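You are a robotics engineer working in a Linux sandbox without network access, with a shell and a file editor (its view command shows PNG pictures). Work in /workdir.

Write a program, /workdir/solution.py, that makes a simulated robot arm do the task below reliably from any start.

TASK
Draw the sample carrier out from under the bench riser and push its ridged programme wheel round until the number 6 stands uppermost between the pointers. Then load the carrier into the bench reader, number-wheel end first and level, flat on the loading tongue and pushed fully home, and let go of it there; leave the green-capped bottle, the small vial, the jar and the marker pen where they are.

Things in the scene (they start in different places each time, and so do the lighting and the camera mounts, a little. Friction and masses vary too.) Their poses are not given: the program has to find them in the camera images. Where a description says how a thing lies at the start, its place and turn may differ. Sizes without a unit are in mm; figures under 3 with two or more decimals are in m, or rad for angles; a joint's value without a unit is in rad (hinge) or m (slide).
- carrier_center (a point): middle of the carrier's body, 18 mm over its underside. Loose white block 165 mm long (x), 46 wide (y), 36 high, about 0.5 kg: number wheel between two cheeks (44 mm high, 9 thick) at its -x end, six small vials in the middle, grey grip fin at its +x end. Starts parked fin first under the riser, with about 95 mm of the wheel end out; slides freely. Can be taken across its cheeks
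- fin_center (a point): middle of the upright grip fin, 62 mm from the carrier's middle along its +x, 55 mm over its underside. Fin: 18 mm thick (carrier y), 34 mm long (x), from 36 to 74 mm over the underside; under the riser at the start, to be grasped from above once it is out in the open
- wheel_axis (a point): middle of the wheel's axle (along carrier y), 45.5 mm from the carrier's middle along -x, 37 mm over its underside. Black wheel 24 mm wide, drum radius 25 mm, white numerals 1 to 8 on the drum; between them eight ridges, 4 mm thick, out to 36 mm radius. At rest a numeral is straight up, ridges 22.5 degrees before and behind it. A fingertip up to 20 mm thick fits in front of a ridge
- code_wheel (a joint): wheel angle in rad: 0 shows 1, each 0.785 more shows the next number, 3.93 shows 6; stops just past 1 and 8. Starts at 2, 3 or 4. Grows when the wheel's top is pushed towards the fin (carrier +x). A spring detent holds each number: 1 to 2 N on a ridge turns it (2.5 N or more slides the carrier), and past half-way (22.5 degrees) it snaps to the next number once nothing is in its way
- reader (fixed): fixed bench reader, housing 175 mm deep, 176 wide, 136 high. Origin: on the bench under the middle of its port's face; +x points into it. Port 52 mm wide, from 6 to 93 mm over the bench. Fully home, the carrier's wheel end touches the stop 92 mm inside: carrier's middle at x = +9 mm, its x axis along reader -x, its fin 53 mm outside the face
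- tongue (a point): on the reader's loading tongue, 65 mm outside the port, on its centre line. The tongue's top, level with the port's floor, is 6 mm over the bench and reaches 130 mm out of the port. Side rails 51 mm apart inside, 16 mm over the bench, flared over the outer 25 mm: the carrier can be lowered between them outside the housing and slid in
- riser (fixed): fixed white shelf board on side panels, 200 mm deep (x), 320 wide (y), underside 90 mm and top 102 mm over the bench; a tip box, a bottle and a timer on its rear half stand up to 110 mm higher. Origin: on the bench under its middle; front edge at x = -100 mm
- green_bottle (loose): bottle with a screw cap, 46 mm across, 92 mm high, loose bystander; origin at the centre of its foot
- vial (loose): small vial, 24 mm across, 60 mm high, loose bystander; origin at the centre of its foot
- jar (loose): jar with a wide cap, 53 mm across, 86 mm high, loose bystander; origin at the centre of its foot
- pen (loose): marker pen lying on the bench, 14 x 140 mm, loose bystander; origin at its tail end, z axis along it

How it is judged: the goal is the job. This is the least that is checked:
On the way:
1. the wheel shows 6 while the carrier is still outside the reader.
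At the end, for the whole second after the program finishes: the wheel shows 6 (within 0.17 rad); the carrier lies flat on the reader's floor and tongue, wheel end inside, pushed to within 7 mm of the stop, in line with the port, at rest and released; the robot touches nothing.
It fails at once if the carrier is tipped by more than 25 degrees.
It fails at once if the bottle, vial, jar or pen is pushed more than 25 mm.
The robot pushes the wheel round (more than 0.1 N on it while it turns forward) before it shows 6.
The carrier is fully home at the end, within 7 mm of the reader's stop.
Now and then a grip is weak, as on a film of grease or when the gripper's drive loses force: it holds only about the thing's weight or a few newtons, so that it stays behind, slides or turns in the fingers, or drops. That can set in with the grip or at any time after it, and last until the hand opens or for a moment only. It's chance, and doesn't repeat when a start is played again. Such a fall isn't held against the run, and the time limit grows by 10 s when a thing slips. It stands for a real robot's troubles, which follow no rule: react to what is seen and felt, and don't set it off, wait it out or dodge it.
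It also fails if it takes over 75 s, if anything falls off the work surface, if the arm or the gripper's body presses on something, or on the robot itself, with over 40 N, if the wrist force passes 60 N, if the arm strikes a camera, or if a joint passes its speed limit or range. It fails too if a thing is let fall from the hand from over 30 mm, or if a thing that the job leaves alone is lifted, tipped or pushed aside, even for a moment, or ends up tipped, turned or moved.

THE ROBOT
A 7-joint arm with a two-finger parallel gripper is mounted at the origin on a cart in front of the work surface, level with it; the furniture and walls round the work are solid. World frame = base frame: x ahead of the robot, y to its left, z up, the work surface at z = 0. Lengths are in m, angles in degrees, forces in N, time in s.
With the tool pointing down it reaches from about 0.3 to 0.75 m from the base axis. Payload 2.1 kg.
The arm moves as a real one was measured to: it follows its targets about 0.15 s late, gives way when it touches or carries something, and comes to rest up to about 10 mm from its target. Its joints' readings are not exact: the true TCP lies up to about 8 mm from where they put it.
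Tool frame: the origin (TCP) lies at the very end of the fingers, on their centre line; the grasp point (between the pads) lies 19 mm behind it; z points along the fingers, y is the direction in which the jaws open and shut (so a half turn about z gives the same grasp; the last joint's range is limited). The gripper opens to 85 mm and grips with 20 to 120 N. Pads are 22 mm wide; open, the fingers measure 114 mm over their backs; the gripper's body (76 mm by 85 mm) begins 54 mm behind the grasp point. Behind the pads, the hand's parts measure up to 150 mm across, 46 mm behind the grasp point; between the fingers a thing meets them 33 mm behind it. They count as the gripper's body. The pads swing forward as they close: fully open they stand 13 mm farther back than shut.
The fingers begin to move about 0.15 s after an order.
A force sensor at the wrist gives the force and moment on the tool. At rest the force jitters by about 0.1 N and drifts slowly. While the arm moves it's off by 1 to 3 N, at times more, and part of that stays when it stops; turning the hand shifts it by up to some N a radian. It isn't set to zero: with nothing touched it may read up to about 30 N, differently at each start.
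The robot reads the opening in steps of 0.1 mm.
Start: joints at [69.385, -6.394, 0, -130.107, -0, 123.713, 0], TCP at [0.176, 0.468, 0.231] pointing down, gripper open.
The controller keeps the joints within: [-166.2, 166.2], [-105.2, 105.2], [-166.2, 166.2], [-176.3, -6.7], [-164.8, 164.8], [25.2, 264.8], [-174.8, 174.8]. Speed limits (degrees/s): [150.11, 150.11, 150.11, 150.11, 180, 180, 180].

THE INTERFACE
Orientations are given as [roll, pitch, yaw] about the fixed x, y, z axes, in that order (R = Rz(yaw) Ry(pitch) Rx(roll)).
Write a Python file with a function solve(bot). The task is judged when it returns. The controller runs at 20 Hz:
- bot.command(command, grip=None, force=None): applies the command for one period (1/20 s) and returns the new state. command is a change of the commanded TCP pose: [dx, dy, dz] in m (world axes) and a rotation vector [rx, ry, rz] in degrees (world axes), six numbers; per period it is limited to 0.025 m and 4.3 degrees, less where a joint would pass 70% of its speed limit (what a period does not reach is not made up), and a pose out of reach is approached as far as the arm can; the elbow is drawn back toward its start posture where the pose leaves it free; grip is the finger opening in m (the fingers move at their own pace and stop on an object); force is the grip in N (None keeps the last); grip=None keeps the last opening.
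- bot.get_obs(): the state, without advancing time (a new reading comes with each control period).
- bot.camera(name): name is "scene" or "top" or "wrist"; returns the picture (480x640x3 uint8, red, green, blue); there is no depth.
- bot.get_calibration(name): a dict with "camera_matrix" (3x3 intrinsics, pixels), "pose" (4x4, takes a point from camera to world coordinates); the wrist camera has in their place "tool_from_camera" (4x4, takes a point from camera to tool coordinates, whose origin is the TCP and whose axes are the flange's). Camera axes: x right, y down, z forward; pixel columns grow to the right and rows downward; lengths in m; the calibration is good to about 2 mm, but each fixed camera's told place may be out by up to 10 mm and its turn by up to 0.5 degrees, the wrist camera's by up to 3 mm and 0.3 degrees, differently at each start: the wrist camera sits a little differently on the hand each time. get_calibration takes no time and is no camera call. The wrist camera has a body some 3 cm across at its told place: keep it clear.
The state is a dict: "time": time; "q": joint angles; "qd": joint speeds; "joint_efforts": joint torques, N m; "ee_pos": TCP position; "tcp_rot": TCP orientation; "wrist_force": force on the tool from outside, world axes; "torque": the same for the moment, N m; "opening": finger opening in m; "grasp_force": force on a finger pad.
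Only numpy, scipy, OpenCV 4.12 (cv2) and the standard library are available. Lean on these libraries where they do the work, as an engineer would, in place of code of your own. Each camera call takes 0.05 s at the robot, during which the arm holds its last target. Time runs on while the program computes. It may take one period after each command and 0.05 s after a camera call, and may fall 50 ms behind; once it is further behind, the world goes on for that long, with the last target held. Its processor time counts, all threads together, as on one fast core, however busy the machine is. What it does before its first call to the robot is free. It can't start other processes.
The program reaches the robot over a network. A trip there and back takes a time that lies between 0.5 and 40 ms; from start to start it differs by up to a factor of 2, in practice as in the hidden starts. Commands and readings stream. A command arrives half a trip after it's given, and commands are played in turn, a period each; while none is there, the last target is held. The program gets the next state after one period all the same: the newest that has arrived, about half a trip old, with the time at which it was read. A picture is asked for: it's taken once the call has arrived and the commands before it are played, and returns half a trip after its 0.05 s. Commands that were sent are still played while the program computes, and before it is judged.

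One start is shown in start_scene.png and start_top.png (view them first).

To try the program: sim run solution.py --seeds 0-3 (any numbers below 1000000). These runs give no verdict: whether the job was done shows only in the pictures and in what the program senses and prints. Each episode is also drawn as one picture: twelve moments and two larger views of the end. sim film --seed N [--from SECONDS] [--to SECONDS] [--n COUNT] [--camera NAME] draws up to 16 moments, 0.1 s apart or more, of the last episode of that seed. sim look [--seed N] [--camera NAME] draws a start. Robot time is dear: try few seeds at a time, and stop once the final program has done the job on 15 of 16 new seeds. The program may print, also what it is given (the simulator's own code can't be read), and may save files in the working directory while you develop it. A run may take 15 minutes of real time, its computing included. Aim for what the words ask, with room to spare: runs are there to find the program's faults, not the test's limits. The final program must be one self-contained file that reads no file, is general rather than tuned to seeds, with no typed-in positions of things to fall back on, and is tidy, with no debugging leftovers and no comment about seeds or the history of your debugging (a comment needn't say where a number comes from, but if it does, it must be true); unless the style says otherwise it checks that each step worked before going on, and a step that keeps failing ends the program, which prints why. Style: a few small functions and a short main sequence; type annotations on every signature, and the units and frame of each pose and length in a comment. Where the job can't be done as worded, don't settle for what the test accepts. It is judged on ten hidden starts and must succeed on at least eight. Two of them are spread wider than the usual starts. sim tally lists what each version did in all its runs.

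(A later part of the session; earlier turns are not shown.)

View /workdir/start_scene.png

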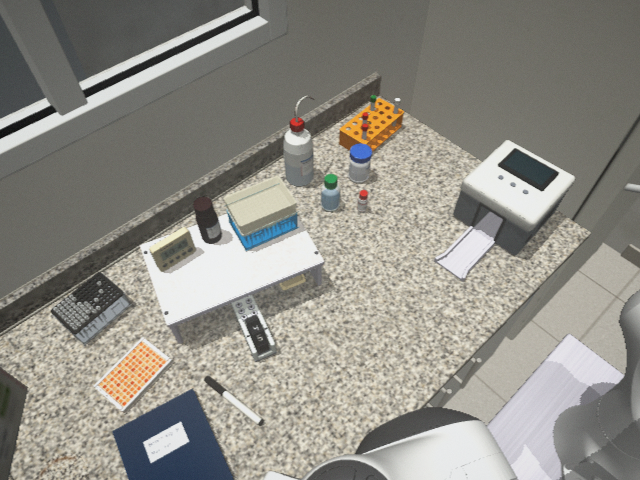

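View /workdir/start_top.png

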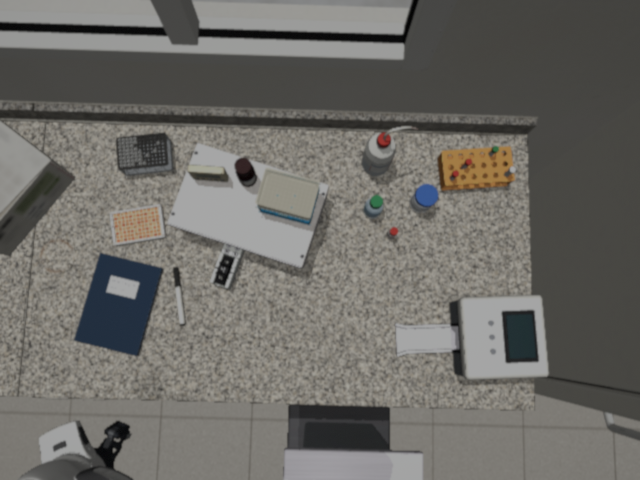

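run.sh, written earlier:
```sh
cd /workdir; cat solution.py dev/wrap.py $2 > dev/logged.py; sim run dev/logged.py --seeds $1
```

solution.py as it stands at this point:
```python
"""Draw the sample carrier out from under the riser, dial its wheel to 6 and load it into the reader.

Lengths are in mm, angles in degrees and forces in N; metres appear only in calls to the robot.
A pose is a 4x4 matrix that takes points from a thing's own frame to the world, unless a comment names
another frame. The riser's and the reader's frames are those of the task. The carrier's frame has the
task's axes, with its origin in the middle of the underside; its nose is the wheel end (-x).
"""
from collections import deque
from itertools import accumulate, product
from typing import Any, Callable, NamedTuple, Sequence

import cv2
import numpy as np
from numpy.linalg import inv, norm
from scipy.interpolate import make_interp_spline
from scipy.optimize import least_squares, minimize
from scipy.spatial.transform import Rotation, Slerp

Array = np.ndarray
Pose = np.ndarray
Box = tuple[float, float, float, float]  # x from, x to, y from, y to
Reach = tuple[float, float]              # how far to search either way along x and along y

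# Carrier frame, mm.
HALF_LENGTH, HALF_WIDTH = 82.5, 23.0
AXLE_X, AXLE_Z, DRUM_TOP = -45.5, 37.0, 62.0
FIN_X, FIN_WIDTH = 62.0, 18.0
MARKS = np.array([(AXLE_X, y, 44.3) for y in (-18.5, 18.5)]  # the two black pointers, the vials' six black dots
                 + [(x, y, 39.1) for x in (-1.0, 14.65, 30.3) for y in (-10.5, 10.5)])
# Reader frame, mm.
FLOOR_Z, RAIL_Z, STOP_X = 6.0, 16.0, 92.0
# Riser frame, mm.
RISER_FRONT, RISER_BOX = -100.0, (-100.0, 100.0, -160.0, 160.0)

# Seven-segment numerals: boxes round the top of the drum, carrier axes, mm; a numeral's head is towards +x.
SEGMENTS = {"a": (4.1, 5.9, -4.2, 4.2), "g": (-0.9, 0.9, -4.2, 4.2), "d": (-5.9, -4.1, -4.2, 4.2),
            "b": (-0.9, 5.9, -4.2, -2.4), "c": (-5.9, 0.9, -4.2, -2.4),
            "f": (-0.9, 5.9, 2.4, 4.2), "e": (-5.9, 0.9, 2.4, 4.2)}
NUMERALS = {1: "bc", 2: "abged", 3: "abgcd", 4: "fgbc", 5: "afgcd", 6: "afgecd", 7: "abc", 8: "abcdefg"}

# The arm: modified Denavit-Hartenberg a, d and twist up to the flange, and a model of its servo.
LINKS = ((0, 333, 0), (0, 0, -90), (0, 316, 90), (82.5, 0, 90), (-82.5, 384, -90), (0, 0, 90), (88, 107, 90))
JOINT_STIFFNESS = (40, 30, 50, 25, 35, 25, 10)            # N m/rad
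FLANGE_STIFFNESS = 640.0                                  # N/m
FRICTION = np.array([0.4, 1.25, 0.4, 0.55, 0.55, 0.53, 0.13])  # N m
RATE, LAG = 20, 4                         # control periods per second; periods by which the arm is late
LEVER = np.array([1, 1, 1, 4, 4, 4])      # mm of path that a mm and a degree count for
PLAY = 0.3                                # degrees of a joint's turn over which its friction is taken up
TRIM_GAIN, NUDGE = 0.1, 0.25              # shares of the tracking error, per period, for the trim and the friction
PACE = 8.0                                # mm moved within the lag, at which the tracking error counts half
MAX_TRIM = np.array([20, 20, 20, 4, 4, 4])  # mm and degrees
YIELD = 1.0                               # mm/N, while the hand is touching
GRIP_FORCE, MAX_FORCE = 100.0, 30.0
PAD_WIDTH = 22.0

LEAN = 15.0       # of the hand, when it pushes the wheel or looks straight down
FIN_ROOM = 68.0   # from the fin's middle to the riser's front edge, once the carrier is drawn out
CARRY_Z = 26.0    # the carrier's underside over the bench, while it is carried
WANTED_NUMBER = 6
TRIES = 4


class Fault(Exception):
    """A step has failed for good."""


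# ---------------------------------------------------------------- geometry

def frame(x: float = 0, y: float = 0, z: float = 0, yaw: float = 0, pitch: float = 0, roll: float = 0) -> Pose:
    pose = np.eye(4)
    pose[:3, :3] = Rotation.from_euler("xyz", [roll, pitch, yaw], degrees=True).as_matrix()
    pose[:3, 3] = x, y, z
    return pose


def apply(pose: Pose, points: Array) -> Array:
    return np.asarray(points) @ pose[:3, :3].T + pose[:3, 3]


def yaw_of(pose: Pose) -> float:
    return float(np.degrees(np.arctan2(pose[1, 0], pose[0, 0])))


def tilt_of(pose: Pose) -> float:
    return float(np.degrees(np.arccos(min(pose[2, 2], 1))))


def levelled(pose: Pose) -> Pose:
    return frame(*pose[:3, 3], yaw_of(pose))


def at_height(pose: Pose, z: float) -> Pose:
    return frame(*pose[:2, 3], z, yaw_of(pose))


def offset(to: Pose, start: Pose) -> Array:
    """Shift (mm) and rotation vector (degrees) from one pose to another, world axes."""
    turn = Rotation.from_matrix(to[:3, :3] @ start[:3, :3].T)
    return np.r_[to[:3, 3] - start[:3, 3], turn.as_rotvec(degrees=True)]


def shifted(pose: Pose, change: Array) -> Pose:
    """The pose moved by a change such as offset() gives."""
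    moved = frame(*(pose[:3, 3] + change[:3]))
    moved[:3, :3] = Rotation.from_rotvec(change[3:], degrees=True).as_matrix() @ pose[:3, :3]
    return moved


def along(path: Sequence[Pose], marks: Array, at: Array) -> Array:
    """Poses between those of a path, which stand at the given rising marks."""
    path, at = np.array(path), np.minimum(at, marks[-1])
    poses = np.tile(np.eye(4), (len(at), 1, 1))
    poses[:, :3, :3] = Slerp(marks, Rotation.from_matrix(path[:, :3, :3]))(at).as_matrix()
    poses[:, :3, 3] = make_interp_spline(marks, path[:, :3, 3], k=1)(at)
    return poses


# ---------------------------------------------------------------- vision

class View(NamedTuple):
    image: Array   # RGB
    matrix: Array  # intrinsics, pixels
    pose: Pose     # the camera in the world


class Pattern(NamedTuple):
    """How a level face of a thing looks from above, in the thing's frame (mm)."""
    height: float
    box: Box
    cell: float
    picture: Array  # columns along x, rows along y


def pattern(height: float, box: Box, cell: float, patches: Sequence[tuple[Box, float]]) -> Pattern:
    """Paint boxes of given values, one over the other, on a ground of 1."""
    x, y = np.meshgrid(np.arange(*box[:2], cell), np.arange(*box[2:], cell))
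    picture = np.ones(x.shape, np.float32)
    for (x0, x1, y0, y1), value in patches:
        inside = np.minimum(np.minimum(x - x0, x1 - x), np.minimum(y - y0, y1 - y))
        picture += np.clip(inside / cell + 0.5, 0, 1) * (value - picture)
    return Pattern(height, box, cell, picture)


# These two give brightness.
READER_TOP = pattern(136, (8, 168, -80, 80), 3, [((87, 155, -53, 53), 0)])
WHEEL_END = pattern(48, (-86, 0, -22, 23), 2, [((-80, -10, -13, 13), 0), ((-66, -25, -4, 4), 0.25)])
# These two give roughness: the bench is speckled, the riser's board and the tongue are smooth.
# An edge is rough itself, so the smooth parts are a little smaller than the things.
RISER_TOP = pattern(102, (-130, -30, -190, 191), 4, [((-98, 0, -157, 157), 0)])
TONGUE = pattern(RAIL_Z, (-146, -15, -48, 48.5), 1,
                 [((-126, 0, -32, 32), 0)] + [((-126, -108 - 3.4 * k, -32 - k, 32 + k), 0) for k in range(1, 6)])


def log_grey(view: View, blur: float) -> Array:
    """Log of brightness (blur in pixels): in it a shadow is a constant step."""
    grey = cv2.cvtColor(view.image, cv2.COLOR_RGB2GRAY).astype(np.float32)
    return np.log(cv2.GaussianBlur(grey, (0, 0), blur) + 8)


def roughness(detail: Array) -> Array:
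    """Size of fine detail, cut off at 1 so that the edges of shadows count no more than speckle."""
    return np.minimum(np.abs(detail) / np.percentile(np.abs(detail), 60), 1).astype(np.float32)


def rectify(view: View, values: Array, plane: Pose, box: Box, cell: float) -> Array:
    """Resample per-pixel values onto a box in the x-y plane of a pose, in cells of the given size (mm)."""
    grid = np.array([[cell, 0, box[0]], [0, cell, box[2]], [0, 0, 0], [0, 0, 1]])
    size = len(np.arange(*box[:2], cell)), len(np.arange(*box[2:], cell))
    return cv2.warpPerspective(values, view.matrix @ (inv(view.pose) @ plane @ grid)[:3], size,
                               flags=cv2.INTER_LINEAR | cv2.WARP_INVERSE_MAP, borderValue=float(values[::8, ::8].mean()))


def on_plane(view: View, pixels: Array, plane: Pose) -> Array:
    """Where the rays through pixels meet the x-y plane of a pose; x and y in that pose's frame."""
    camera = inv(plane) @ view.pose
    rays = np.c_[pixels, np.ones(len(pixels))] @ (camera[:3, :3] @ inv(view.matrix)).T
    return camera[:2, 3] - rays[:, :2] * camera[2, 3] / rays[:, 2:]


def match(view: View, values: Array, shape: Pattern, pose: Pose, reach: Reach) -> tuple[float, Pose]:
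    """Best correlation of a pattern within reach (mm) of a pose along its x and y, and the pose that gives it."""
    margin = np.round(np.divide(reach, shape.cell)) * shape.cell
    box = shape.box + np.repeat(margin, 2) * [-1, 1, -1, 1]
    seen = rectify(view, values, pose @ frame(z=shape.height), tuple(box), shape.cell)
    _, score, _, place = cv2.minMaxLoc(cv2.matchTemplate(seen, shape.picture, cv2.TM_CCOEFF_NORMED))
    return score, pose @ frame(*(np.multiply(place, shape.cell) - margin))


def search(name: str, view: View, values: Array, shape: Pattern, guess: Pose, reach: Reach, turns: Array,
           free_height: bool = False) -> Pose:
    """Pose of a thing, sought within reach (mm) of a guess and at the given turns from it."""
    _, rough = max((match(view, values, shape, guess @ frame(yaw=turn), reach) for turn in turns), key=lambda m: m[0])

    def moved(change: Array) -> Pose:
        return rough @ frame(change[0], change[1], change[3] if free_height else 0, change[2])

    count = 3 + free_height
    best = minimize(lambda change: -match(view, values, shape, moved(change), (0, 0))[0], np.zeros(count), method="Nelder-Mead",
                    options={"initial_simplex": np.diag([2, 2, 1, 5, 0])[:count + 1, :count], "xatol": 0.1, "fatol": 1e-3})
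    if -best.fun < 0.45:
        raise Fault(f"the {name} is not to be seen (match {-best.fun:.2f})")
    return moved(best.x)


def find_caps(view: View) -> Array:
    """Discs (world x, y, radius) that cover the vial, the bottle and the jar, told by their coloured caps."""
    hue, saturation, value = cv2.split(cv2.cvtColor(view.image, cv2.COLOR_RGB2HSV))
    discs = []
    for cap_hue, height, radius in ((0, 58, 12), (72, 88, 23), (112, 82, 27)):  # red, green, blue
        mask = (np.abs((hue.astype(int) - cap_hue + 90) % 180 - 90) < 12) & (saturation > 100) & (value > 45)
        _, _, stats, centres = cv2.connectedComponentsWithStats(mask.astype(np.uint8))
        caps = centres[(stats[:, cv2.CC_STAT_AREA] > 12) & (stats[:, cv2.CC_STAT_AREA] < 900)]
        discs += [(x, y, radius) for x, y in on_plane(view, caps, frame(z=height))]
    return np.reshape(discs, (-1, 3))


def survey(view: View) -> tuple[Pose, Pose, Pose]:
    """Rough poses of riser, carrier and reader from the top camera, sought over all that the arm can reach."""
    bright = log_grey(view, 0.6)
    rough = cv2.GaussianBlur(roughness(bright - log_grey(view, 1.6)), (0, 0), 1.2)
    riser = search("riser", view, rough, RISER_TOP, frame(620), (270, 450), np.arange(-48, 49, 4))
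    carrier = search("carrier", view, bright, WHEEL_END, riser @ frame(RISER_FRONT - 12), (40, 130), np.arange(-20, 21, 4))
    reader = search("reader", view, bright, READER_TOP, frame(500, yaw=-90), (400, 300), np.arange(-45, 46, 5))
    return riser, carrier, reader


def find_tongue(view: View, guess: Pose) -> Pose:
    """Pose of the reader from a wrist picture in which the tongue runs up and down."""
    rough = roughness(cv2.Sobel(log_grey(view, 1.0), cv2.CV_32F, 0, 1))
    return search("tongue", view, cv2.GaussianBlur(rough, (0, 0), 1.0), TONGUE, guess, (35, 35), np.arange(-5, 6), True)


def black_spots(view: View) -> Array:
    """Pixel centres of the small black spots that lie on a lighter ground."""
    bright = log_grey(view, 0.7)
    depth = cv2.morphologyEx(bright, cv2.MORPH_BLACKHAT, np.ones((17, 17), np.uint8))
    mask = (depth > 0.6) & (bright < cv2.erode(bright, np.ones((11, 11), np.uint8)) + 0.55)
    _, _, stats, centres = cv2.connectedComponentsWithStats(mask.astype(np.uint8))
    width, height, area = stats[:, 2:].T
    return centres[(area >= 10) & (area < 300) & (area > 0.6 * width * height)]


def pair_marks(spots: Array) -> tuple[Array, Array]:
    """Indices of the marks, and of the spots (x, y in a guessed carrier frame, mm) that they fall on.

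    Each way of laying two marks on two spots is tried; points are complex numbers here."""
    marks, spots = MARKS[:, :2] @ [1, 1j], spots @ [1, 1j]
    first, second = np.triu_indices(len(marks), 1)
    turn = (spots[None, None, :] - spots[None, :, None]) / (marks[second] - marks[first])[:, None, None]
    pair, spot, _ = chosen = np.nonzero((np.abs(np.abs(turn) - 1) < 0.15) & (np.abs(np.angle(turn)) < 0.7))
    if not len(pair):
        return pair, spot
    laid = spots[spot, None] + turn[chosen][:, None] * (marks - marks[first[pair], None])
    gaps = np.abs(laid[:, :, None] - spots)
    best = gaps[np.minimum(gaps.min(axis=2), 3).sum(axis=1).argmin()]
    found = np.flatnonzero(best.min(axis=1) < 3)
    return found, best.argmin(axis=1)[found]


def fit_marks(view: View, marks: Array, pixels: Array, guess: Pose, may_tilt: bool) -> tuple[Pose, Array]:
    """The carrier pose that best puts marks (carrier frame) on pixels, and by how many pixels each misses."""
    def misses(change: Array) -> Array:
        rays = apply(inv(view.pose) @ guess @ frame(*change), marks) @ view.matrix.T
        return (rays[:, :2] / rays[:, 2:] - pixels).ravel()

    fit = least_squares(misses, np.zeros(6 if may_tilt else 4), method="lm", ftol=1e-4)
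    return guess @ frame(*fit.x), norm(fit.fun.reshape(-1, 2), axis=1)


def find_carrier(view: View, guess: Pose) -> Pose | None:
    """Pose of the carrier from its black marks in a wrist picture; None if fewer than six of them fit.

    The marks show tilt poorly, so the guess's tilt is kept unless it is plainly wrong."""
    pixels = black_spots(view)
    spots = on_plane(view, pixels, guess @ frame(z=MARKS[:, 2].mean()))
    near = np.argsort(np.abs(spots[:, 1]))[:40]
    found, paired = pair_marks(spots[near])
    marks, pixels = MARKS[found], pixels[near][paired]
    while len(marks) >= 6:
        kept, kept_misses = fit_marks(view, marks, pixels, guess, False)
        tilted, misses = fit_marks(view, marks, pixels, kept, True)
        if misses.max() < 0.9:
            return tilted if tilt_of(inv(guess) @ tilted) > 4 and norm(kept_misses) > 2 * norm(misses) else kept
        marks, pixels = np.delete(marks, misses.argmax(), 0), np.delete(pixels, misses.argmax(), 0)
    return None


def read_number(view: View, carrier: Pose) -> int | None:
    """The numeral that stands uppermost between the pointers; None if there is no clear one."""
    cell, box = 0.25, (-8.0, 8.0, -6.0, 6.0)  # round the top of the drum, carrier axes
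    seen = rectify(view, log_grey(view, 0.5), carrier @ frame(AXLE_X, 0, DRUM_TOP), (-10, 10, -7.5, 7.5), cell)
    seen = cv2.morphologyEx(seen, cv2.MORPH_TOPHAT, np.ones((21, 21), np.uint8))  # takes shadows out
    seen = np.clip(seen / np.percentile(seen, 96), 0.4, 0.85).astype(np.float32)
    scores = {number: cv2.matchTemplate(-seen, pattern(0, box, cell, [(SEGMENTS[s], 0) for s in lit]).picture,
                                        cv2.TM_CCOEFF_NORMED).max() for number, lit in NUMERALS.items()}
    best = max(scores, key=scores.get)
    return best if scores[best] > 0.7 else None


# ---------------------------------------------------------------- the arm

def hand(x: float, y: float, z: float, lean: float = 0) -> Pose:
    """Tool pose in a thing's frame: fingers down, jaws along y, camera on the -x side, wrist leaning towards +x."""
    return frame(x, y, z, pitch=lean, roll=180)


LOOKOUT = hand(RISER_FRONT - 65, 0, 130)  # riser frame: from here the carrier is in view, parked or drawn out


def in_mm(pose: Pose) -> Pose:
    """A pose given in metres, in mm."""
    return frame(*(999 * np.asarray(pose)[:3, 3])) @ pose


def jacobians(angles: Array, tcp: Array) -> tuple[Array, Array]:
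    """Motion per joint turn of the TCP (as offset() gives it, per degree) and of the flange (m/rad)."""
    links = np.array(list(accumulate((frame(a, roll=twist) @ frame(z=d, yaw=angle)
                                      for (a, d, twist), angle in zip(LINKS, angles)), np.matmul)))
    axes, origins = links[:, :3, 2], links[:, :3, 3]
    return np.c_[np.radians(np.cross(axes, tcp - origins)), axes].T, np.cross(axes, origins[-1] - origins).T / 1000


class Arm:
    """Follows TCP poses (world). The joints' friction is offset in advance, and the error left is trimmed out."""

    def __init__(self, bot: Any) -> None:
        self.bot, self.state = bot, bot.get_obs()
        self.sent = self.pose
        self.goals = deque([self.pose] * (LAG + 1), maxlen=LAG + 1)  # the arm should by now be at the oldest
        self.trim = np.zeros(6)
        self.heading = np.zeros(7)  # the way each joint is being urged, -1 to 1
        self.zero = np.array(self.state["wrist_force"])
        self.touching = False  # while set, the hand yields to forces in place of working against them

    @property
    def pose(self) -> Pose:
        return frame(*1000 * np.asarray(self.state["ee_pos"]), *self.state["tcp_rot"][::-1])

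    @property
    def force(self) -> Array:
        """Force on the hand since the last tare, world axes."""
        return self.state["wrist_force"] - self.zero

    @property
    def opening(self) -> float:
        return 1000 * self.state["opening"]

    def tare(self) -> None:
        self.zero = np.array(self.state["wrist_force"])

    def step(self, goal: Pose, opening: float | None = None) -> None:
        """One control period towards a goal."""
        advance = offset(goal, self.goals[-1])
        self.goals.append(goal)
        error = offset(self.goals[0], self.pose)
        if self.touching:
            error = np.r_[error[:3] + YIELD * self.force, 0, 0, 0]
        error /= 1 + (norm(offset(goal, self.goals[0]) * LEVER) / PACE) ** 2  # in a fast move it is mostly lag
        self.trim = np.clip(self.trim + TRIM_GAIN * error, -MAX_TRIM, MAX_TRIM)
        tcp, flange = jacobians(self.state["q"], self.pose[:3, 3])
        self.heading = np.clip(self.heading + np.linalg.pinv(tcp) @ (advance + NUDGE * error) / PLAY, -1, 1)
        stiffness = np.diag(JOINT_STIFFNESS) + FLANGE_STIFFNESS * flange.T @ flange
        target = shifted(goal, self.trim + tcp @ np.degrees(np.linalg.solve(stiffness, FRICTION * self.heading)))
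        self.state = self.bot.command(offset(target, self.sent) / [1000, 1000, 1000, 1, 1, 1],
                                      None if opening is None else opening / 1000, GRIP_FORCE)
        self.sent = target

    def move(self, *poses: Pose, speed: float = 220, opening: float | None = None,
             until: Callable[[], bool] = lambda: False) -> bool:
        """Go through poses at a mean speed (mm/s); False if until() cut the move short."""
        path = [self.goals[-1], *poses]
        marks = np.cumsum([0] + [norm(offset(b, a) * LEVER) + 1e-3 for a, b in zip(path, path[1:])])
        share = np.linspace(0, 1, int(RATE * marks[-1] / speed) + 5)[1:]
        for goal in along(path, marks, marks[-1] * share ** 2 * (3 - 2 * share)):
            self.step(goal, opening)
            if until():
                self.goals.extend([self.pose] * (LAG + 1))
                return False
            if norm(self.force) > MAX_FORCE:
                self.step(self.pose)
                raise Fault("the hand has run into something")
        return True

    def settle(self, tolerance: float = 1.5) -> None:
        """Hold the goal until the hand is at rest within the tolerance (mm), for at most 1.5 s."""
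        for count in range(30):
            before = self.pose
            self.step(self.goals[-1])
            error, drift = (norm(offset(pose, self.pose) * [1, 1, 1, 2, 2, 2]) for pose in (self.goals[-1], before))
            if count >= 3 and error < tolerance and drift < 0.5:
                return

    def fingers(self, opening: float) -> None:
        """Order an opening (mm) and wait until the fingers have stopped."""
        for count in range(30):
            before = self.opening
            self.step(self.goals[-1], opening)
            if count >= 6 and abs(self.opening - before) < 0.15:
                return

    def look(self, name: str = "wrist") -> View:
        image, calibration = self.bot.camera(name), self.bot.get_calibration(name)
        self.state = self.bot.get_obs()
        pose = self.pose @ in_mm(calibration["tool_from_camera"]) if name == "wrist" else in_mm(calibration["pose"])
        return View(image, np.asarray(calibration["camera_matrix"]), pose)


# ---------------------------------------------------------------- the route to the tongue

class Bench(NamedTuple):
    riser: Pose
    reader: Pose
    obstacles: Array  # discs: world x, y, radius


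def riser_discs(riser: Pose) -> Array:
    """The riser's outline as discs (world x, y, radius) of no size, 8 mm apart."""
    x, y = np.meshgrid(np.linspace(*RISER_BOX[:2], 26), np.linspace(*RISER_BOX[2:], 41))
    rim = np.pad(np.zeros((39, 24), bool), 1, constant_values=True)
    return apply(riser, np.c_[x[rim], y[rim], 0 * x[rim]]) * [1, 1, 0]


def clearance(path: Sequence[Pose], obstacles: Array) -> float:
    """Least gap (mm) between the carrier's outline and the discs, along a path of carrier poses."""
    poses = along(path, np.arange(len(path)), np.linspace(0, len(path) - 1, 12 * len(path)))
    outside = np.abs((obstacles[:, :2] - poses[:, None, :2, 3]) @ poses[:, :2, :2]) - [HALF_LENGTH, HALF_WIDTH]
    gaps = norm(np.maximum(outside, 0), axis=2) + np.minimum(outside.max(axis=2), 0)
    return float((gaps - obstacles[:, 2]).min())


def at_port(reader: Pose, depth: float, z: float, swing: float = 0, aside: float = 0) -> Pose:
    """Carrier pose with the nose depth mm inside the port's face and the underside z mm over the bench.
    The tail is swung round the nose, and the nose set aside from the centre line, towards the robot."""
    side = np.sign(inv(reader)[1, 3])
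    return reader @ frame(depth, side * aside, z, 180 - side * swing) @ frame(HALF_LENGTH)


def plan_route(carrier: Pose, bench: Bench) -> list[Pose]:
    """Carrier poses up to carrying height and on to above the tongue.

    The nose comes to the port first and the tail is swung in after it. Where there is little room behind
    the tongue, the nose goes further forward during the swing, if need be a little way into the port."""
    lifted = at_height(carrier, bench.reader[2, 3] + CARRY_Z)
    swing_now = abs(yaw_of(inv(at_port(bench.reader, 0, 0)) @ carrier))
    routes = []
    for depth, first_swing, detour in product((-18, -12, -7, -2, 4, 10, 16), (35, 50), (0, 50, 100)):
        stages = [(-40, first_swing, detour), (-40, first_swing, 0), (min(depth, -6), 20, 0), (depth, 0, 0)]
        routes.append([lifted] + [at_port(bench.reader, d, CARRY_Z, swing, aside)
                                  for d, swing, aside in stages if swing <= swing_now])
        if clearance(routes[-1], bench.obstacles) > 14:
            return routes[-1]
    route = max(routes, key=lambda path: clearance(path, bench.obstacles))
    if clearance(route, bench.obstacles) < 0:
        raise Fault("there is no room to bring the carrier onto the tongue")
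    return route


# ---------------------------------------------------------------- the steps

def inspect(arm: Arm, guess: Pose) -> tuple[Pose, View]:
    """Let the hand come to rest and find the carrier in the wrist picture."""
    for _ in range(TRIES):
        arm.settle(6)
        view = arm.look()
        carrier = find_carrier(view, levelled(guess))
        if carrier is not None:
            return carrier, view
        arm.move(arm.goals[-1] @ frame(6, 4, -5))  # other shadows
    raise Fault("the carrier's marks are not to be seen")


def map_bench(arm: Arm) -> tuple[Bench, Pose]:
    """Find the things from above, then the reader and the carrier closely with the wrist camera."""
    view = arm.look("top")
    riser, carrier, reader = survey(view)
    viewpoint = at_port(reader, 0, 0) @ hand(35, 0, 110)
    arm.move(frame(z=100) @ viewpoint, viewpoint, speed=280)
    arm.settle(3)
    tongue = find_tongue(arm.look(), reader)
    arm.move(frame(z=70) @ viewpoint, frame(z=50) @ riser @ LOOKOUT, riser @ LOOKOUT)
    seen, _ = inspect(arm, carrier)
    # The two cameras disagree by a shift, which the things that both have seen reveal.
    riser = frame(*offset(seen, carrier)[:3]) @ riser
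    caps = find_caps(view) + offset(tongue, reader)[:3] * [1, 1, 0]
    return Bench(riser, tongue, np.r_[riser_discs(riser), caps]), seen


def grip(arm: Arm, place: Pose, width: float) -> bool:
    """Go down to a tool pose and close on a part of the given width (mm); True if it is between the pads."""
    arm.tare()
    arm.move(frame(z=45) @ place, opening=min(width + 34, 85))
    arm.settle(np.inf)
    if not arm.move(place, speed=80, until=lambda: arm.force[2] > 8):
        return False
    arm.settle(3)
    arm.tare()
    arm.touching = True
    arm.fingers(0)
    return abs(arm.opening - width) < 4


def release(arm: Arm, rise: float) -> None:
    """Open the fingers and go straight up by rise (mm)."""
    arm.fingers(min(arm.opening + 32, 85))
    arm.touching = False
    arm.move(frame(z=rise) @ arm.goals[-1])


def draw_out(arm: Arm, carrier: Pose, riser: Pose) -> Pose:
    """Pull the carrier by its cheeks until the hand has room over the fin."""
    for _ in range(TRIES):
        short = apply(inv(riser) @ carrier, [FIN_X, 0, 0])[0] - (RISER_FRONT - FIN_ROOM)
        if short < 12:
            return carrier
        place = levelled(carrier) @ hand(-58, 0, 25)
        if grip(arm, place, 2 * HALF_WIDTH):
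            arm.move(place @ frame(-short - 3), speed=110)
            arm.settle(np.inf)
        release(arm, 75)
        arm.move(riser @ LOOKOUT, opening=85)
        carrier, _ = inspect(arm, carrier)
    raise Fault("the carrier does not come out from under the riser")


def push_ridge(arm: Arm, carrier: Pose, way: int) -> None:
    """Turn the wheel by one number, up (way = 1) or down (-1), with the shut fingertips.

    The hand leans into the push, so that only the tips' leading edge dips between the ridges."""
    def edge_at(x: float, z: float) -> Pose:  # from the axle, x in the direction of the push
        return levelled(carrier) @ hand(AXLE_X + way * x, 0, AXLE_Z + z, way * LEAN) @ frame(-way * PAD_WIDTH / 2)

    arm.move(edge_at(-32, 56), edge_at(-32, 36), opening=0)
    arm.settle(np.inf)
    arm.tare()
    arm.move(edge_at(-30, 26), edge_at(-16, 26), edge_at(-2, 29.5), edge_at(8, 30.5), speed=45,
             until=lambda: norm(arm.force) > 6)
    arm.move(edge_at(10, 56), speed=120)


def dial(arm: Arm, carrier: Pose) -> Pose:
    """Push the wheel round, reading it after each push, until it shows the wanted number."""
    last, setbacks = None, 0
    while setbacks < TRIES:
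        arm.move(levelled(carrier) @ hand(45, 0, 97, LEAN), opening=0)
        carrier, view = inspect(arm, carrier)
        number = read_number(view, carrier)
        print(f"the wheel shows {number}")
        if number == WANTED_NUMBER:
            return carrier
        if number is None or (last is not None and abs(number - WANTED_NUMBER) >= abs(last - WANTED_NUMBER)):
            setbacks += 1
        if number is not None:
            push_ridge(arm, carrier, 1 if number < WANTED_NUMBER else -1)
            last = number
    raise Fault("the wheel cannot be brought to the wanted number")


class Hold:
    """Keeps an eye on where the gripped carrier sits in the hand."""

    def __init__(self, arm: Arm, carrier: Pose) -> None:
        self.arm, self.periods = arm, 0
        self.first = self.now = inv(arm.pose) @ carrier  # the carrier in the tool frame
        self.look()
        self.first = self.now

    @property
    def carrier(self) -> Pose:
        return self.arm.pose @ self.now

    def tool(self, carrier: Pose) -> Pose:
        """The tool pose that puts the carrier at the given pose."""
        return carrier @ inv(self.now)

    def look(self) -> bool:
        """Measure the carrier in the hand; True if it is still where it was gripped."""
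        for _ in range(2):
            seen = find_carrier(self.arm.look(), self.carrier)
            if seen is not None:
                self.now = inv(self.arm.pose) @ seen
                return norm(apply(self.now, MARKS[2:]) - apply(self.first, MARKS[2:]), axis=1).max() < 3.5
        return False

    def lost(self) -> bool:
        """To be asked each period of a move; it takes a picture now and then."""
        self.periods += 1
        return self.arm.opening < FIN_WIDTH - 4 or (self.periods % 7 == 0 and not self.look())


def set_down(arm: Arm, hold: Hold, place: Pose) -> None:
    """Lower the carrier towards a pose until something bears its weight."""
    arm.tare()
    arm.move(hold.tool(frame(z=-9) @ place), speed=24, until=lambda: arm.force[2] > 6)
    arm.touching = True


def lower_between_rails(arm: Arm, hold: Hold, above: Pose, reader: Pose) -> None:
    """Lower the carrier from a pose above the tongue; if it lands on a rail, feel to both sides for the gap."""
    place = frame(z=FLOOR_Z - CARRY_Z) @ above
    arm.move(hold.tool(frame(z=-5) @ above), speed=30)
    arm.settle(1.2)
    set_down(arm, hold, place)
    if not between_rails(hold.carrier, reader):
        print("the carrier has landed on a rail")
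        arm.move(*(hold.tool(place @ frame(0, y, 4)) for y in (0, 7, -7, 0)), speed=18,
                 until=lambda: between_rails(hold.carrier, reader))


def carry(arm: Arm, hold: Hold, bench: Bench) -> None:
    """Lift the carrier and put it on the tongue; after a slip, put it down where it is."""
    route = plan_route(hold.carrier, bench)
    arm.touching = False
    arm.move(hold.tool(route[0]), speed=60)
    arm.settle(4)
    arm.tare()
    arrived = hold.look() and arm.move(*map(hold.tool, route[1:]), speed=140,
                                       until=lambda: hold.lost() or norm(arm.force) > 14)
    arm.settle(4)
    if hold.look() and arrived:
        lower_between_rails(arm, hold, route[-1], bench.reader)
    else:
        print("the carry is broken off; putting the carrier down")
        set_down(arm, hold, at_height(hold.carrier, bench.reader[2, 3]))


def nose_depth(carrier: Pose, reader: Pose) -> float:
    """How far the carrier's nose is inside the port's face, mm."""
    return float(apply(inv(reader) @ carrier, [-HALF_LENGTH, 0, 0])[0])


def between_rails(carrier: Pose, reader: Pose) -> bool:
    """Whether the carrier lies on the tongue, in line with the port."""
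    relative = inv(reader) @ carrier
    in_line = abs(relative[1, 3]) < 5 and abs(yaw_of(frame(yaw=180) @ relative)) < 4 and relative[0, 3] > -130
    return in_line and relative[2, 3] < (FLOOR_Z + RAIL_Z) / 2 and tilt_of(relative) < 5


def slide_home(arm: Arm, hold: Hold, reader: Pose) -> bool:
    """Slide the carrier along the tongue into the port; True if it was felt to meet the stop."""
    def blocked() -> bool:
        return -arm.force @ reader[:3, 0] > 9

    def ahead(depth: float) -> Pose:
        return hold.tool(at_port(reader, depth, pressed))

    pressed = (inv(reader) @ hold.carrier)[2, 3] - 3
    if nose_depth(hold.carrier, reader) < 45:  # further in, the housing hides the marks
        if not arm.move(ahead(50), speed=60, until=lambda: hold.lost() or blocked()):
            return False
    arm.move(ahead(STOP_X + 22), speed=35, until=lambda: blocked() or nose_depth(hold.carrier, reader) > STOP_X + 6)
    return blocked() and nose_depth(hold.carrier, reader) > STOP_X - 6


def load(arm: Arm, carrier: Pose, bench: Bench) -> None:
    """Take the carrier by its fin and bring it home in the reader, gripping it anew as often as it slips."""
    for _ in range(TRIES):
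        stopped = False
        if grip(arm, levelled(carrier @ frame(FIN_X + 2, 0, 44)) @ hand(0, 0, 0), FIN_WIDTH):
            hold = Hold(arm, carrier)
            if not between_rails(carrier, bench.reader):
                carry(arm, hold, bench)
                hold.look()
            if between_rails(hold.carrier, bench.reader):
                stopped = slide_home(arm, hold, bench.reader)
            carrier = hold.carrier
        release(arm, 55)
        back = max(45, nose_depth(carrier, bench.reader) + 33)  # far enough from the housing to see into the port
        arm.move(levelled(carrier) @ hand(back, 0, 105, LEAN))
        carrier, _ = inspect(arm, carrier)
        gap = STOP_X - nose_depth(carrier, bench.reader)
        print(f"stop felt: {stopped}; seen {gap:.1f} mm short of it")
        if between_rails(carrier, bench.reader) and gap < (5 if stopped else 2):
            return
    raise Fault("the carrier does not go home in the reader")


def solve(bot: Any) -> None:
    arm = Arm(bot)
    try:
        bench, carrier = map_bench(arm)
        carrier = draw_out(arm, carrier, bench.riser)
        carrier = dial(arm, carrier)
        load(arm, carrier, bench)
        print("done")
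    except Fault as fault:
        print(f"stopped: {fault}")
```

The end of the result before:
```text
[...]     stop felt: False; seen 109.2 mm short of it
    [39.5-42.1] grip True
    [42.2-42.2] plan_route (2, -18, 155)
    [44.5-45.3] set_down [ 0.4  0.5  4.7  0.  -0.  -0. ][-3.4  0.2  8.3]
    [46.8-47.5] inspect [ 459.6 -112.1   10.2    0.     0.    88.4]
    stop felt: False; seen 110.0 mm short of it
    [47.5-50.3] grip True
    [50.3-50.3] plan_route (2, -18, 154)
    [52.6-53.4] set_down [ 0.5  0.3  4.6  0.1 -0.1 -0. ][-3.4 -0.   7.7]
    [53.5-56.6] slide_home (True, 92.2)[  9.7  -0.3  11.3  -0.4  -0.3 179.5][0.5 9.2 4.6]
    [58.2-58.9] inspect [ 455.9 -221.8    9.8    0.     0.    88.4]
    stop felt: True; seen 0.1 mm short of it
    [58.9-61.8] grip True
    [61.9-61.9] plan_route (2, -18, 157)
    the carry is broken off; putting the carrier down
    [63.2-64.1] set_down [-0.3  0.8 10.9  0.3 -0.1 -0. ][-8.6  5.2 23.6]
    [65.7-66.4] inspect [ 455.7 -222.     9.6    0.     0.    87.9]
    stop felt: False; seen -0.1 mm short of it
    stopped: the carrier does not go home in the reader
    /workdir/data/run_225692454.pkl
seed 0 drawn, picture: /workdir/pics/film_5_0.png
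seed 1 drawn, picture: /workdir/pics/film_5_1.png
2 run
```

```bash
cd /workdir; cat > dev/touch.py <<'E'
def _solve(bot):
    arm=Arm(bot);bench,carrier=map_bench(arm);carrier=draw_out(arm,carrier,bench.riser)
    arm.move(levelled(carrier)@hand(45,0,97,LEAN),opening=0);carrier,v=inspect(arm,carrier);print(read_number(v,carrier))
    def touch(T,name,true):
        arm.move(frame(z=9)@T);arm.settle(2);arm.tare();H=[]
        arm.move(frame(z=-14)@T,speed=12,until=lambda:H.append((arm.pose[2,3],arm.force[2])) or arm.force[2]>5)
        print(name,'contact minus expected',round(H[-1][0]-T[2,3],1),'belief bench z',round(H[-1][0]-true,1),round(H[-1][1],1));arm.move(frame(z=20)@T)
    touch(carrier@hand(60,0,74),'fin',74)
    T=at_port(bench.reader,0,0)@hand(0,0,6);arm.move(frame(z=40)@arm.goals[-1],frame(z=125)@T,frame(z=20)@T);touch(T,'tongue',6)
E
bash dev/run.sh 1-4 dev/touch.py 2>&1 | tee dev/out.txt
cat > dev/tong.py <<'E'
import sys,pickle
exec(open('solution.py').read());I=[]
for f in sys.argv[1:]:
    L=pickle.load(open(f,'rb'));v=View(*L['views'][1][3]);T=[e[3] for e in L['ev'] if e[0]=='find_tongue'][0]
    r=cv2.GaussianBlur(roughness(cv2.Sobel(log_grey(v,1.0),cv2.CV_32F,0,1)),(0,0),1.)
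    a=[rectify(v,x,T@frame(z=16),(-160,10,-50,50),.3) for x in(v.image[...,::-1].copy(),cv2.cvtColor((r*255).astype('u1'),cv2.COLOR_GRAY2BGR))]
    for x in a:
        for y in(18/.3,82/.3): cv2.line(x,(300,int(y)),(330,int(y)),(0,0,255))
        cv2.line(x,(100,140),(100,190),(0,0,255))
    I.append(np.hstack(a))
cv2.imwrite('m.png',np.vstack(I))
E
python3 dev/tong.py data/run_225662192.pkl $(grep -o '/workdir/data/run.*' dev/out.txt)
```

View /workdir/m.png

```text
seed 1: ran (31.12 s, 0.2 s of it while the program computed)
  peaks (forces smoothed over 0.04 s; joint_speed as a share of its limit): {'wrist_N': 13.12, 'joint_speed': 0.45}
  printed:
    [3.6-3.6] find_tongue (([ 453.9, -212.4,   -1.4,    0. ,    0. ,  -92.2]), ([ 440.3, -192.6,    0. ,    0. ,    0. ,  -91.7]))
    [6.7-7.0] inspect [585.5 228.2   7.7   0.    0.   -3.9]
    [7.0-9.9] grip True
    [13.2-13.6] inspect [585.6 226.8   6.7   0.    0.   -3.2]
    [13.6-16.7] grip True
    [19.9-20.3] inspect [471.4 231.9   4.6   0.    0.   -0.9]
    [20.8-21.9] inspect [471.4 230.2   2.7   0.    0.   -0.9]
    4
    fin contact minus expected 2.3 belief bench z 4.9 5.8
    tongue contact minus expected 5.0 belief bench z 3.6 15.3
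    /workdir/data/run_225773056.pkl
seed 2: ran (23.73 s, 0.22 s of it while the program computed)
  peaks (forces smoothed over 0.04 s; joint_speed as a share of its limit): {'wrist_N': 11.99, 'joint_speed': 0.46}
  printed:
    [3.7-3.7] find_tongue (([ 441.4, -115.2,    1.1,    0. ,    0. ,  -83. ]), ([ 444.5, -108.6,    0. ,    0. ,    0. ,  -82.3]))
    [6.3-6.6] inspect [554.  136.    5.3   0.    0.    1.6]
    [6.6-9.8] grip True
    [13.1-13.5] inspect [440.6 132.7   2.6   0.    0.    2.9]
    [14.0-15.2] inspect [440.1 131.    1.1   0.    0.    2.9]
    3
    fin contact minus expected 3.4 belief bench z 4.4 6.9
    tongue contact minus expected 2.2 belief bench z 3.3 8.4
    /workdir/data/run_225739803.pkl
seed 3: ran (23.44 s, 0.23 s of it while the program computed)
  peaks (forces smoothed over 0.04 s; joint_speed as a share of its limit): {'wrist_N': 13.8, 'joint_speed': 0.46}
  printed:
    [3.6-3.6] find_tongue (([503.2, -97.4,   7.1,   0. ,   0. , -83.4]), ([498.2, -97.4,   0. ,   0. ,   0. , -83. ]))
    [6.1-6.5] inspect [597.1 186.9   8.2   0.    0.   15.2]
    [6.5-9.4] grip True
    [12.6-13.1] inspect [488.2 156.9   4.8   0.    0.   16.3]
    [13.6-14.4] inspect [487.8 155.8   4.9   0.    0.   15.9]
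    2
    fin contact minus expected -0.1 belief bench z 4.9 5.4
    tongue contact minus expected -3.2 belief bench z 3.9 14.3
    /workdir/data/run_225737872.pkl
seed 4: ran (22.93 s, 0.23 s of it while the program computed)
  peaks (forces smoothed over 0.04 s; joint_speed as a share of its limit): {'wrist_N': 13.53, 'joint_speed': 0.44}
  printed:
    [3.7-3.7] find_tongue (([ 496.9, -159.2,   -0.1,    0. ,    0. ,  -91.8]), ([ 482.7, -144.6,    0. ,    0. ,    0. ,  -92. ]))
    [6.2-6.5] inspect [642.2 155.4   5.    0.    0.   10.9]
    [6.5-9.8] grip True
    [13.0-13.4] inspect [530.  133.3   2.    0.    0.   11.9]
    [13.9-14.6] inspect [529.4 131.9   1.6   0.    0.   11.7]
    4
    fin contact minus expected 3.6 belief bench z 5.2 6.0
    tongue contact minus expected 4.0 belief bench z 4.0 16.1
    /workdir/data/run_225737385.pkl
seed 1 drawn, picture: /workdir/pics/film_9_1.png
seed 2 drawn, picture: /workdir/pics/film_9_2.png
seed 3 drawn, picture: /workdir/pics/film_9_3.png
seed 4 drawn, picture: /workdir/pics/film_9_4.png
4 run
```

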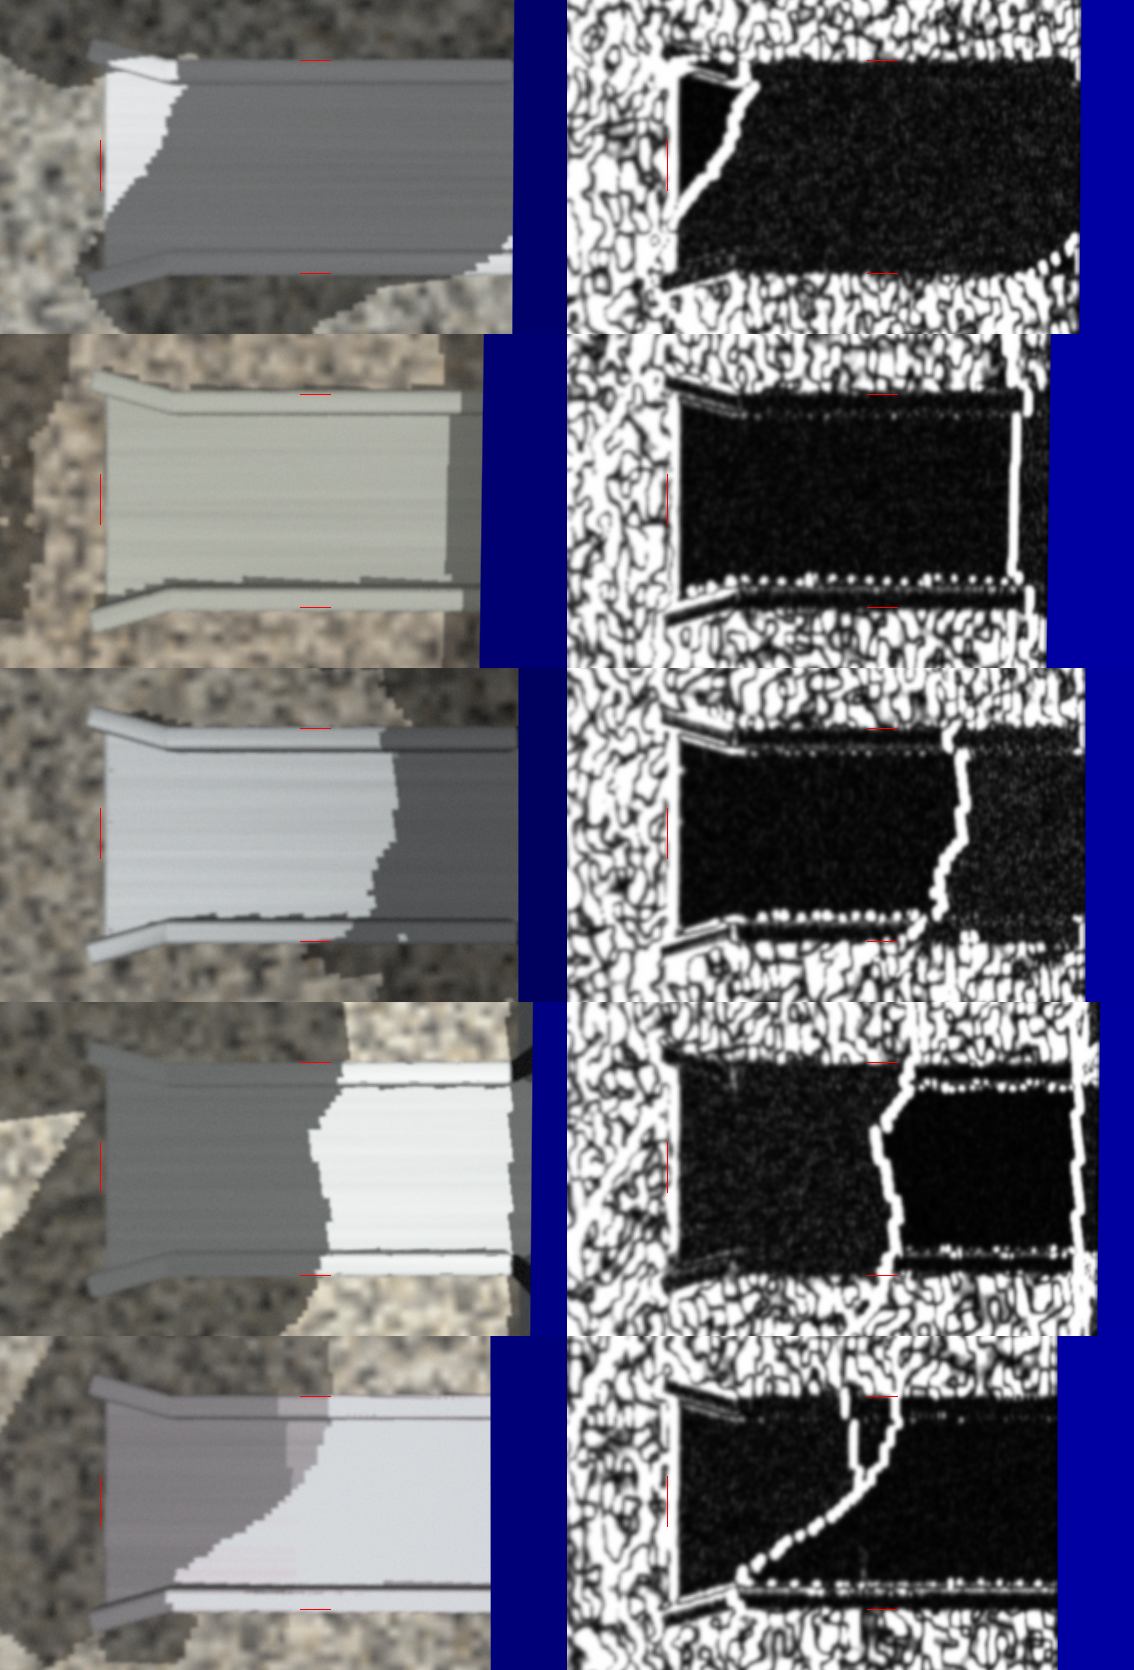

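```bash
cd /workdir; cat > dev/ed.py <<'E'
s=open('solution.py').read()
def rep(a,b):
    global s
    assert a in s,a
    s=s.replace(a,b)
def between(a,b,new):
    global s
    i=s.index(a);j=s.index(b,i) if b else len(s);s=s[:i]+new+s[j:]
def save(): open('solution.py','w').write(s)
E
python3 - <<'E'
exec(open('dev/ed.py').read())
between("def search(","def find_caps",'''def search(name: str, view: View, values: Array, shape: Pattern, guess: Pose, reach: Reach, turns: Array) -> Pose:
    """Pose of a thing, sought within reach (mm) of a guess, at its height and at the given turns from it."""
    _, rough = max((match(view, values, shape, guess @ frame(yaw=turn), reach) for turn in turns), key=lambda m: m[0])
    best = minimize(lambda change: -match(view, values, shape, rough @ frame(*change[:2], 0, change[2]), (0, 0))[0],
                    np.zeros(3), method="Nelder-Mead", options={"initial_simplex": np.eye(4, 3), "xatol": 0.05})
    if -best.fun < 0.5:
        raise Fault(f"the {name} is not to be seen (match {-best.fun:.2f})")
    return rough @ frame(*best.x[:2], 0, best.x[2])


''')
rep("(35, 35), np.arange(-5, 6), True)","(45, 40), np.arange(-5, 6))")
rep("[((-126, 0, -32, 32), 0)] + [((-126, -108 -","[((-124, 0, -32, 32), 0)] + [((-124, -106 -")
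between("def map_bench","def grip(",'''def photograph_tongue(arm: Arm, reader: Pose) -> View:
    """Take a wrist picture of the tongue from near where the hand will later hold the carrier, so that the
    errors of the joints' readings and of the camera's mount are the same then."""
    viewpoint = at_port(reader, 0, 0) @ hand(35, 0, 110)
    arm.move(frame(z=100) @ viewpoint, viewpoint, speed=280)
    arm.settle(3)
    return arm.look()


def approach(arm: Arm, carrier: Pose, riser: Pose) -> tuple[Pose, Pose]:
    """Go to the riser and refine the top camera's poses of carrier and riser with the wrist camera."""
    arm.move(frame(z=70) @ arm.goals[-1], frame(z=50) @ riser @ LOOKOUT, riser @ LOOKOUT)
    seen, _ = inspect(arm, carrier)
    return seen, frame(*offset(seen, carrier)[:2]) @ riser


def chart(top: View, close: View, riser: Pose, reader: Pose, bench_z: float) -> Bench:
    """Refine the top camera's pose of the reader with the close view, and gather what the carrier must miss."""
    refined = find_tongue(close, at_height(reader, bench_z))
    caps = find_caps(top) + offset(refined, reader)[:3] * [1, 1, 0]
    return Bench(refined, np.r_[riser_discs(riser), caps])


''')
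rep("    riser: Pose\n    reader: Pose\n","    reader: Pose\n")
between("        bench, carrier = map_bench","        print(\"done\")",'''        top = arm.look("top")
        riser, carrier, reader = survey(top)
        close = photograph_tongue(arm, reader)
        carrier, riser = approach(arm, carrier, riser)
        carrier = draw_out(arm, carrier, riser)
        carrier = dial(arm, carrier)
        load(arm, carrier, chart(top, close, riser, reader, bench_z=carrier[2, 3]))
''')
rep("edge_at(-30, 26), edge_at(-16, 26), edge_at(-2, 29.5), edge_at(8, 30.5)","edge_at(-30, 27), edge_at(-16, 27), edge_at(-2, 30.5), edge_at(8, 31.5)")
rep("    return in_line and relative[2, 3] < (FLOOR_Z + RAIL_Z) / 2 and tilt_of(relative) < 5","""    flat = relative[2, 3] < (FLOOR_Z + RAIL_Z) / 2 and tilt_of(relative) < 5
    return in_line and flat or nose_depth(carrier, reader) > 25 and abs(relative[1, 3]) < 10  # or held in line by the port""")
save()
E
bash dev/run.sh 2-5 2>&1 | tee dev/out.txt
```

```text
seed 2: ran (60.87 s, 0.31 s of it while the program computed)
  peaks (forces smoothed over 0.04 s; joint_speed as a share of its limit): {'wrist_N': 12.19, 'joint_speed': 0.5}
  printed:
    [6.2-6.6] inspect [554.2 136.1   6.    0.    0.    1.7]
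    [6.6-9.8] grip True
    [13.1-13.5] inspect [440.8 132.7   2.7   0.    0.    3. ]
    [14.0-15.1] inspect [440.3 130.9   1.2   0.    0.    2.9]
    the wheel shows 3
    [15.1-18.2] push_ridge [3.3 0.8 3.4]
    [18.8-19.3] inspect [440.3 131.1   2.    0.    0.    3. ]
    the wheel shows 4
    [19.3-22.2] push_ridge [3.2 1.1 4.1]
    [22.8-23.3] inspect [440.3 131.1   2.2   0.    0.    2.9]
    the wheel shows 5
    [23.3-26.2] push_ridge [3.6 0.7 3.1]
    [26.8-27.2] inspect [440.3 131.1   2.    0.    0.    2.9]
    the wheel shows 6
    [27.2-27.2] find_tongue (([ 441.2, -113.6,    2. ,    0. ,    0. ,  -83. ]), ([ 444.5, -108.6,    2. ,    0. ,    0. ,  -82.3]))
    [27.2-30.0] grip True
    [30.1-30.1] plan_route (5, -18, 52)
    the carry is broken off; putting the carrier down
    [31.4-32.0] set_down [-0.1 -0.  26.7  0.   0.   0. ][-1.9 -0.2  7.2]
    [33.5-34.1] inspect [440.8 129.5   1.3   0.    0.    2.8]
    stop felt: False; seen 339.3 mm short of it
    [34.1-36.9] grip True
    [37.0-37.0] plan_route (5, -18, 53)
    the carry is broken off; putting the carrier down
    [38.7-40.2] set_down [ 1.3  0.3 -1.5 -0.9 -4.3 -0.8][-0.9 -1.2  6.5]
    [41.6-42.1] inspect [447.4 128.2   1.6   0.    0.    3.4]
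    stop felt: False; seen 336.4 mm short of it
    [42.1-44.7] grip True
    [44.8-44.8] plan_route (5, -18, 46)
    [53.2-54.1] set_down [ 0.6 -0.7  0.7  0.   0.1  0.1][-2.9  0.8  7.9]
    [54.2-57.2] slide_home (True, 91.1)[   8.6    1.4    8.1   -0.8    0.  -179.9][-0.5 15.   7.9]
    [58.7-59.5] inspect [ 443.9 -121.9    8.1    0.     0.    96.9]
    stop felt: True; seen 0.9 mm short of it
    done
    /workdir/data/run_225948551.pkl
seed 3: ran (52.91 s, 0.29 s of it while the program computed)
  peaks (forces smoothed over 0.04 s; joint_speed as a share of its limit): {'wrist_N': 13.78, 'joint_speed': 0.47}
  printed:
    [6.0-6.7] inspect [596.  186.5   6.6   0.    0.   15.2]
    [6.7-9.6] grip True
    [12.8-13.2] inspect [488.7 156.6   4.    0.    0.   16.5]
    [13.8-14.4] inspect [489.1 155.4   5.    0.    0.   16.1]
    the wheel shows 2
    [14.4-17.0] push_ridge [3.8 1.6 5. ]
    [17.6-18.0] inspect [488.8 155.3   5.6   0.    0.   16.2]
    the wheel shows 2
    [18.0-21.0] push_ridge [2.4 1.4 2.9]
    [21.6-22.5] inspect [488.5 155.1   4.3   0.    0.   16.3]
    the wheel shows 3
    [22.5-25.7] push_ridge [2.4 1.6 3.2]
    [26.3-26.7] inspect [488.9 155.2   5.6   0.    0.   16.2]
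    the wheel shows 4
    [26.7-29.6] push_ridge [3.  1.2 4.3]
    [30.2-30.6] inspect [488.9 155.2   5.2   0.    0.   16.1]
    the wheel shows 5
    [30.6-33.6] push_ridge [2.8 1.7 4. ]
    [34.2-34.8] inspect [489.3 155.2   5.1   0.    0.   16.2]
    the wheel shows 6
    [34.8-34.8] find_tongue (([503.3, -94.8,   5.1,   0. ,   0. , -83.1]), ([498.2, -97.5,   5.1,   0. ,   0. , -83. ]))
    [34.8-37.5] grip True
    [37.5-37.5] plan_route (5, -18, 50)
    [45.3-46.3] set_down [ 0.5 -0.5  0.2 -0.1  0.1 -0.2][-1.9  2.   6.4]
    [46.4-49.3] slide_home (True, 91.3)[  8.8   0.7   7.   -0.7   0.4 179.4][-1.2  9.5  6.5]
    [50.8-51.5] inspect [ 505.7 -102.3   11.7    0.     0.    95.9]
    stop felt: True; seen 1.7 mm short of it
    done
    /workdir/data/run_225896699.pkl
seed 4: ran (41.19 s, 0.33 s of it while the program computed)
  peaks (forces smoothed over 0.04 s; joint_speed as a share of its limit): {'wrist_N': 13.83, 'joint_speed': 0.48}
  printed:
    [6.1-6.4] inspect [642.3 155.4   5.    0.    0.   10.9]
    [6.4-9.7] grip True
    [12.9-13.6] inspect [530.4 133.    1.7   0.    0.   11.9]
    [14.1-14.7] inspect [529.6 131.7   1.4   0.    0.   11.8]
    the wheel shows 4
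    [14.7-17.7] push_ridge [2.5 0.9 4.2]
    [18.3-18.7] inspect [529.5 131.8   2.4   0.    0.   11.8]
    the wheel shows 5
    [18.7-21.8] push_ridge [2.9 1.5 2.4]
    [22.4-22.8] inspect [529.6 131.5   2.4   0.    0.   11.9]
    the wheel shows 6
    [22.8-22.8] find_tongue (([ 497.1, -157.9,    2.4,    0. ,    0. ,  -91.6]), ([ 482.3, -144.6,    2.4,    0. ,    0. ,  -91.8]))
    [22.8-25.5] grip True
    [25.6-25.6] plan_route (5, -18, 51)
    [33.3-34.4] set_down [ 1.  -0.2 -0.9 -0.2  0.  -0.2][-2.1  1.6  6.9]
    [34.5-37.5] slide_home (True, 91.8)[  9.3   0.7   5.7  -0.7   0.2 179.4][-1.4  9.2  6. ]
    [39.0-39.8] inspect [ 498.3 -167.1    7.7    0.     0.    87.4]
    stop felt: True; seen 0.3 mm short of it
    done
    /workdir/data/run_225885682.pkl
seed 5: ran (60.66 s, 0.28 s of it while the program computed)
  peaks (forces smoothed over 0.04 s; joint_speed as a share of its limit): {'wrist_N': 12.13, 'joint_speed': 0.45}
  printed:
    [7.3-7.6] inspect [537.9 223.3   4.4   0.    0.  -21.2]
    [7.6-10.5] grip True
    [13.7-14.3] inspect [439.1 261.7   2.1   0.    0.  -20.9]
    [14.8-15.9] inspect [437.9 259.9   1.6   0.    0.  -20.9]
    the wheel shows 3
    [15.9-19.0] push_ridge [3.2 0.8 4.4]
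    [19.6-20.2] inspect [438.2 260.3   2.1   0.    0.  -21. ]
    the wheel shows 4
    [20.2-22.8] push_ridge [3.5 0.8 5.2]
    [23.4-23.9] inspect [437.8 260.3   2.    0.    0.  -21. ]
    the wheel shows 4
    [23.9-26.9] push_ridge [3.1 0.5 4.8]
    [27.5-28.0] inspect [437.9 260.3   1.9   0.    0.  -21. ]
    the wheel shows 5
    [28.0-31.0] push_ridge [2.4 0.5 3.9]
    [31.6-32.2] inspect [438.1 260.2   2.1   0.    0.  -21. ]
    the wheel shows 6
    [32.2-32.2] find_tongue (([ 578.3, -218.8,    2.1,    0. ,    0. ,  -99.3]), ([ 572.6, -207.2,    2.1,    0. ,    0. ,  -98.5]))
    [32.2-34.9] grip True
    [35.0-35.0] plan_route (5, -18, 22)
    the carry is broken off; putting the carrier down
    [36.2-37.4] set_down [ 0.3 -0.  -0.2 -0.1  0.1 -0. ][-1.6 -1.3  6.6]
    [38.8-39.5] inspect [437.5 258.5   1.6   0.    0.  -21.1]
    stop felt: False; seen 557.2 mm short of it
    [39.5-41.9] grip True
    [42.0-42.0] plan_route (5, -18, 22)
    [52.9-53.8] set_down [0.9 0.9 2.1 0.1 0.2 0.4][-1.7  2.1  6.2]
    [53.9-56.9] slide_home (True, 91.6)[  9.1  -0.8  10.1  -0.5  -0.3 179.8][ 0.4 12.9  4.8]
    [58.4-59.3] inspect [ 576.8 -226.6   11.     0.     0.    80.1]
    stop felt: True; seen 1.6 mm short of it
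    done
    /workdir/data/run_225919150.pkl
seed 2 drawn, picture: /workdir/pics/film_13_2.png
seed 3 drawn, picture: /workdir/pics/film_13_3.png
seed 4 drawn, picture: /workdir/pics/film_13_4.png
seed 5 drawn, picture: /workdir/pics/film_13_5.png
4 run
```

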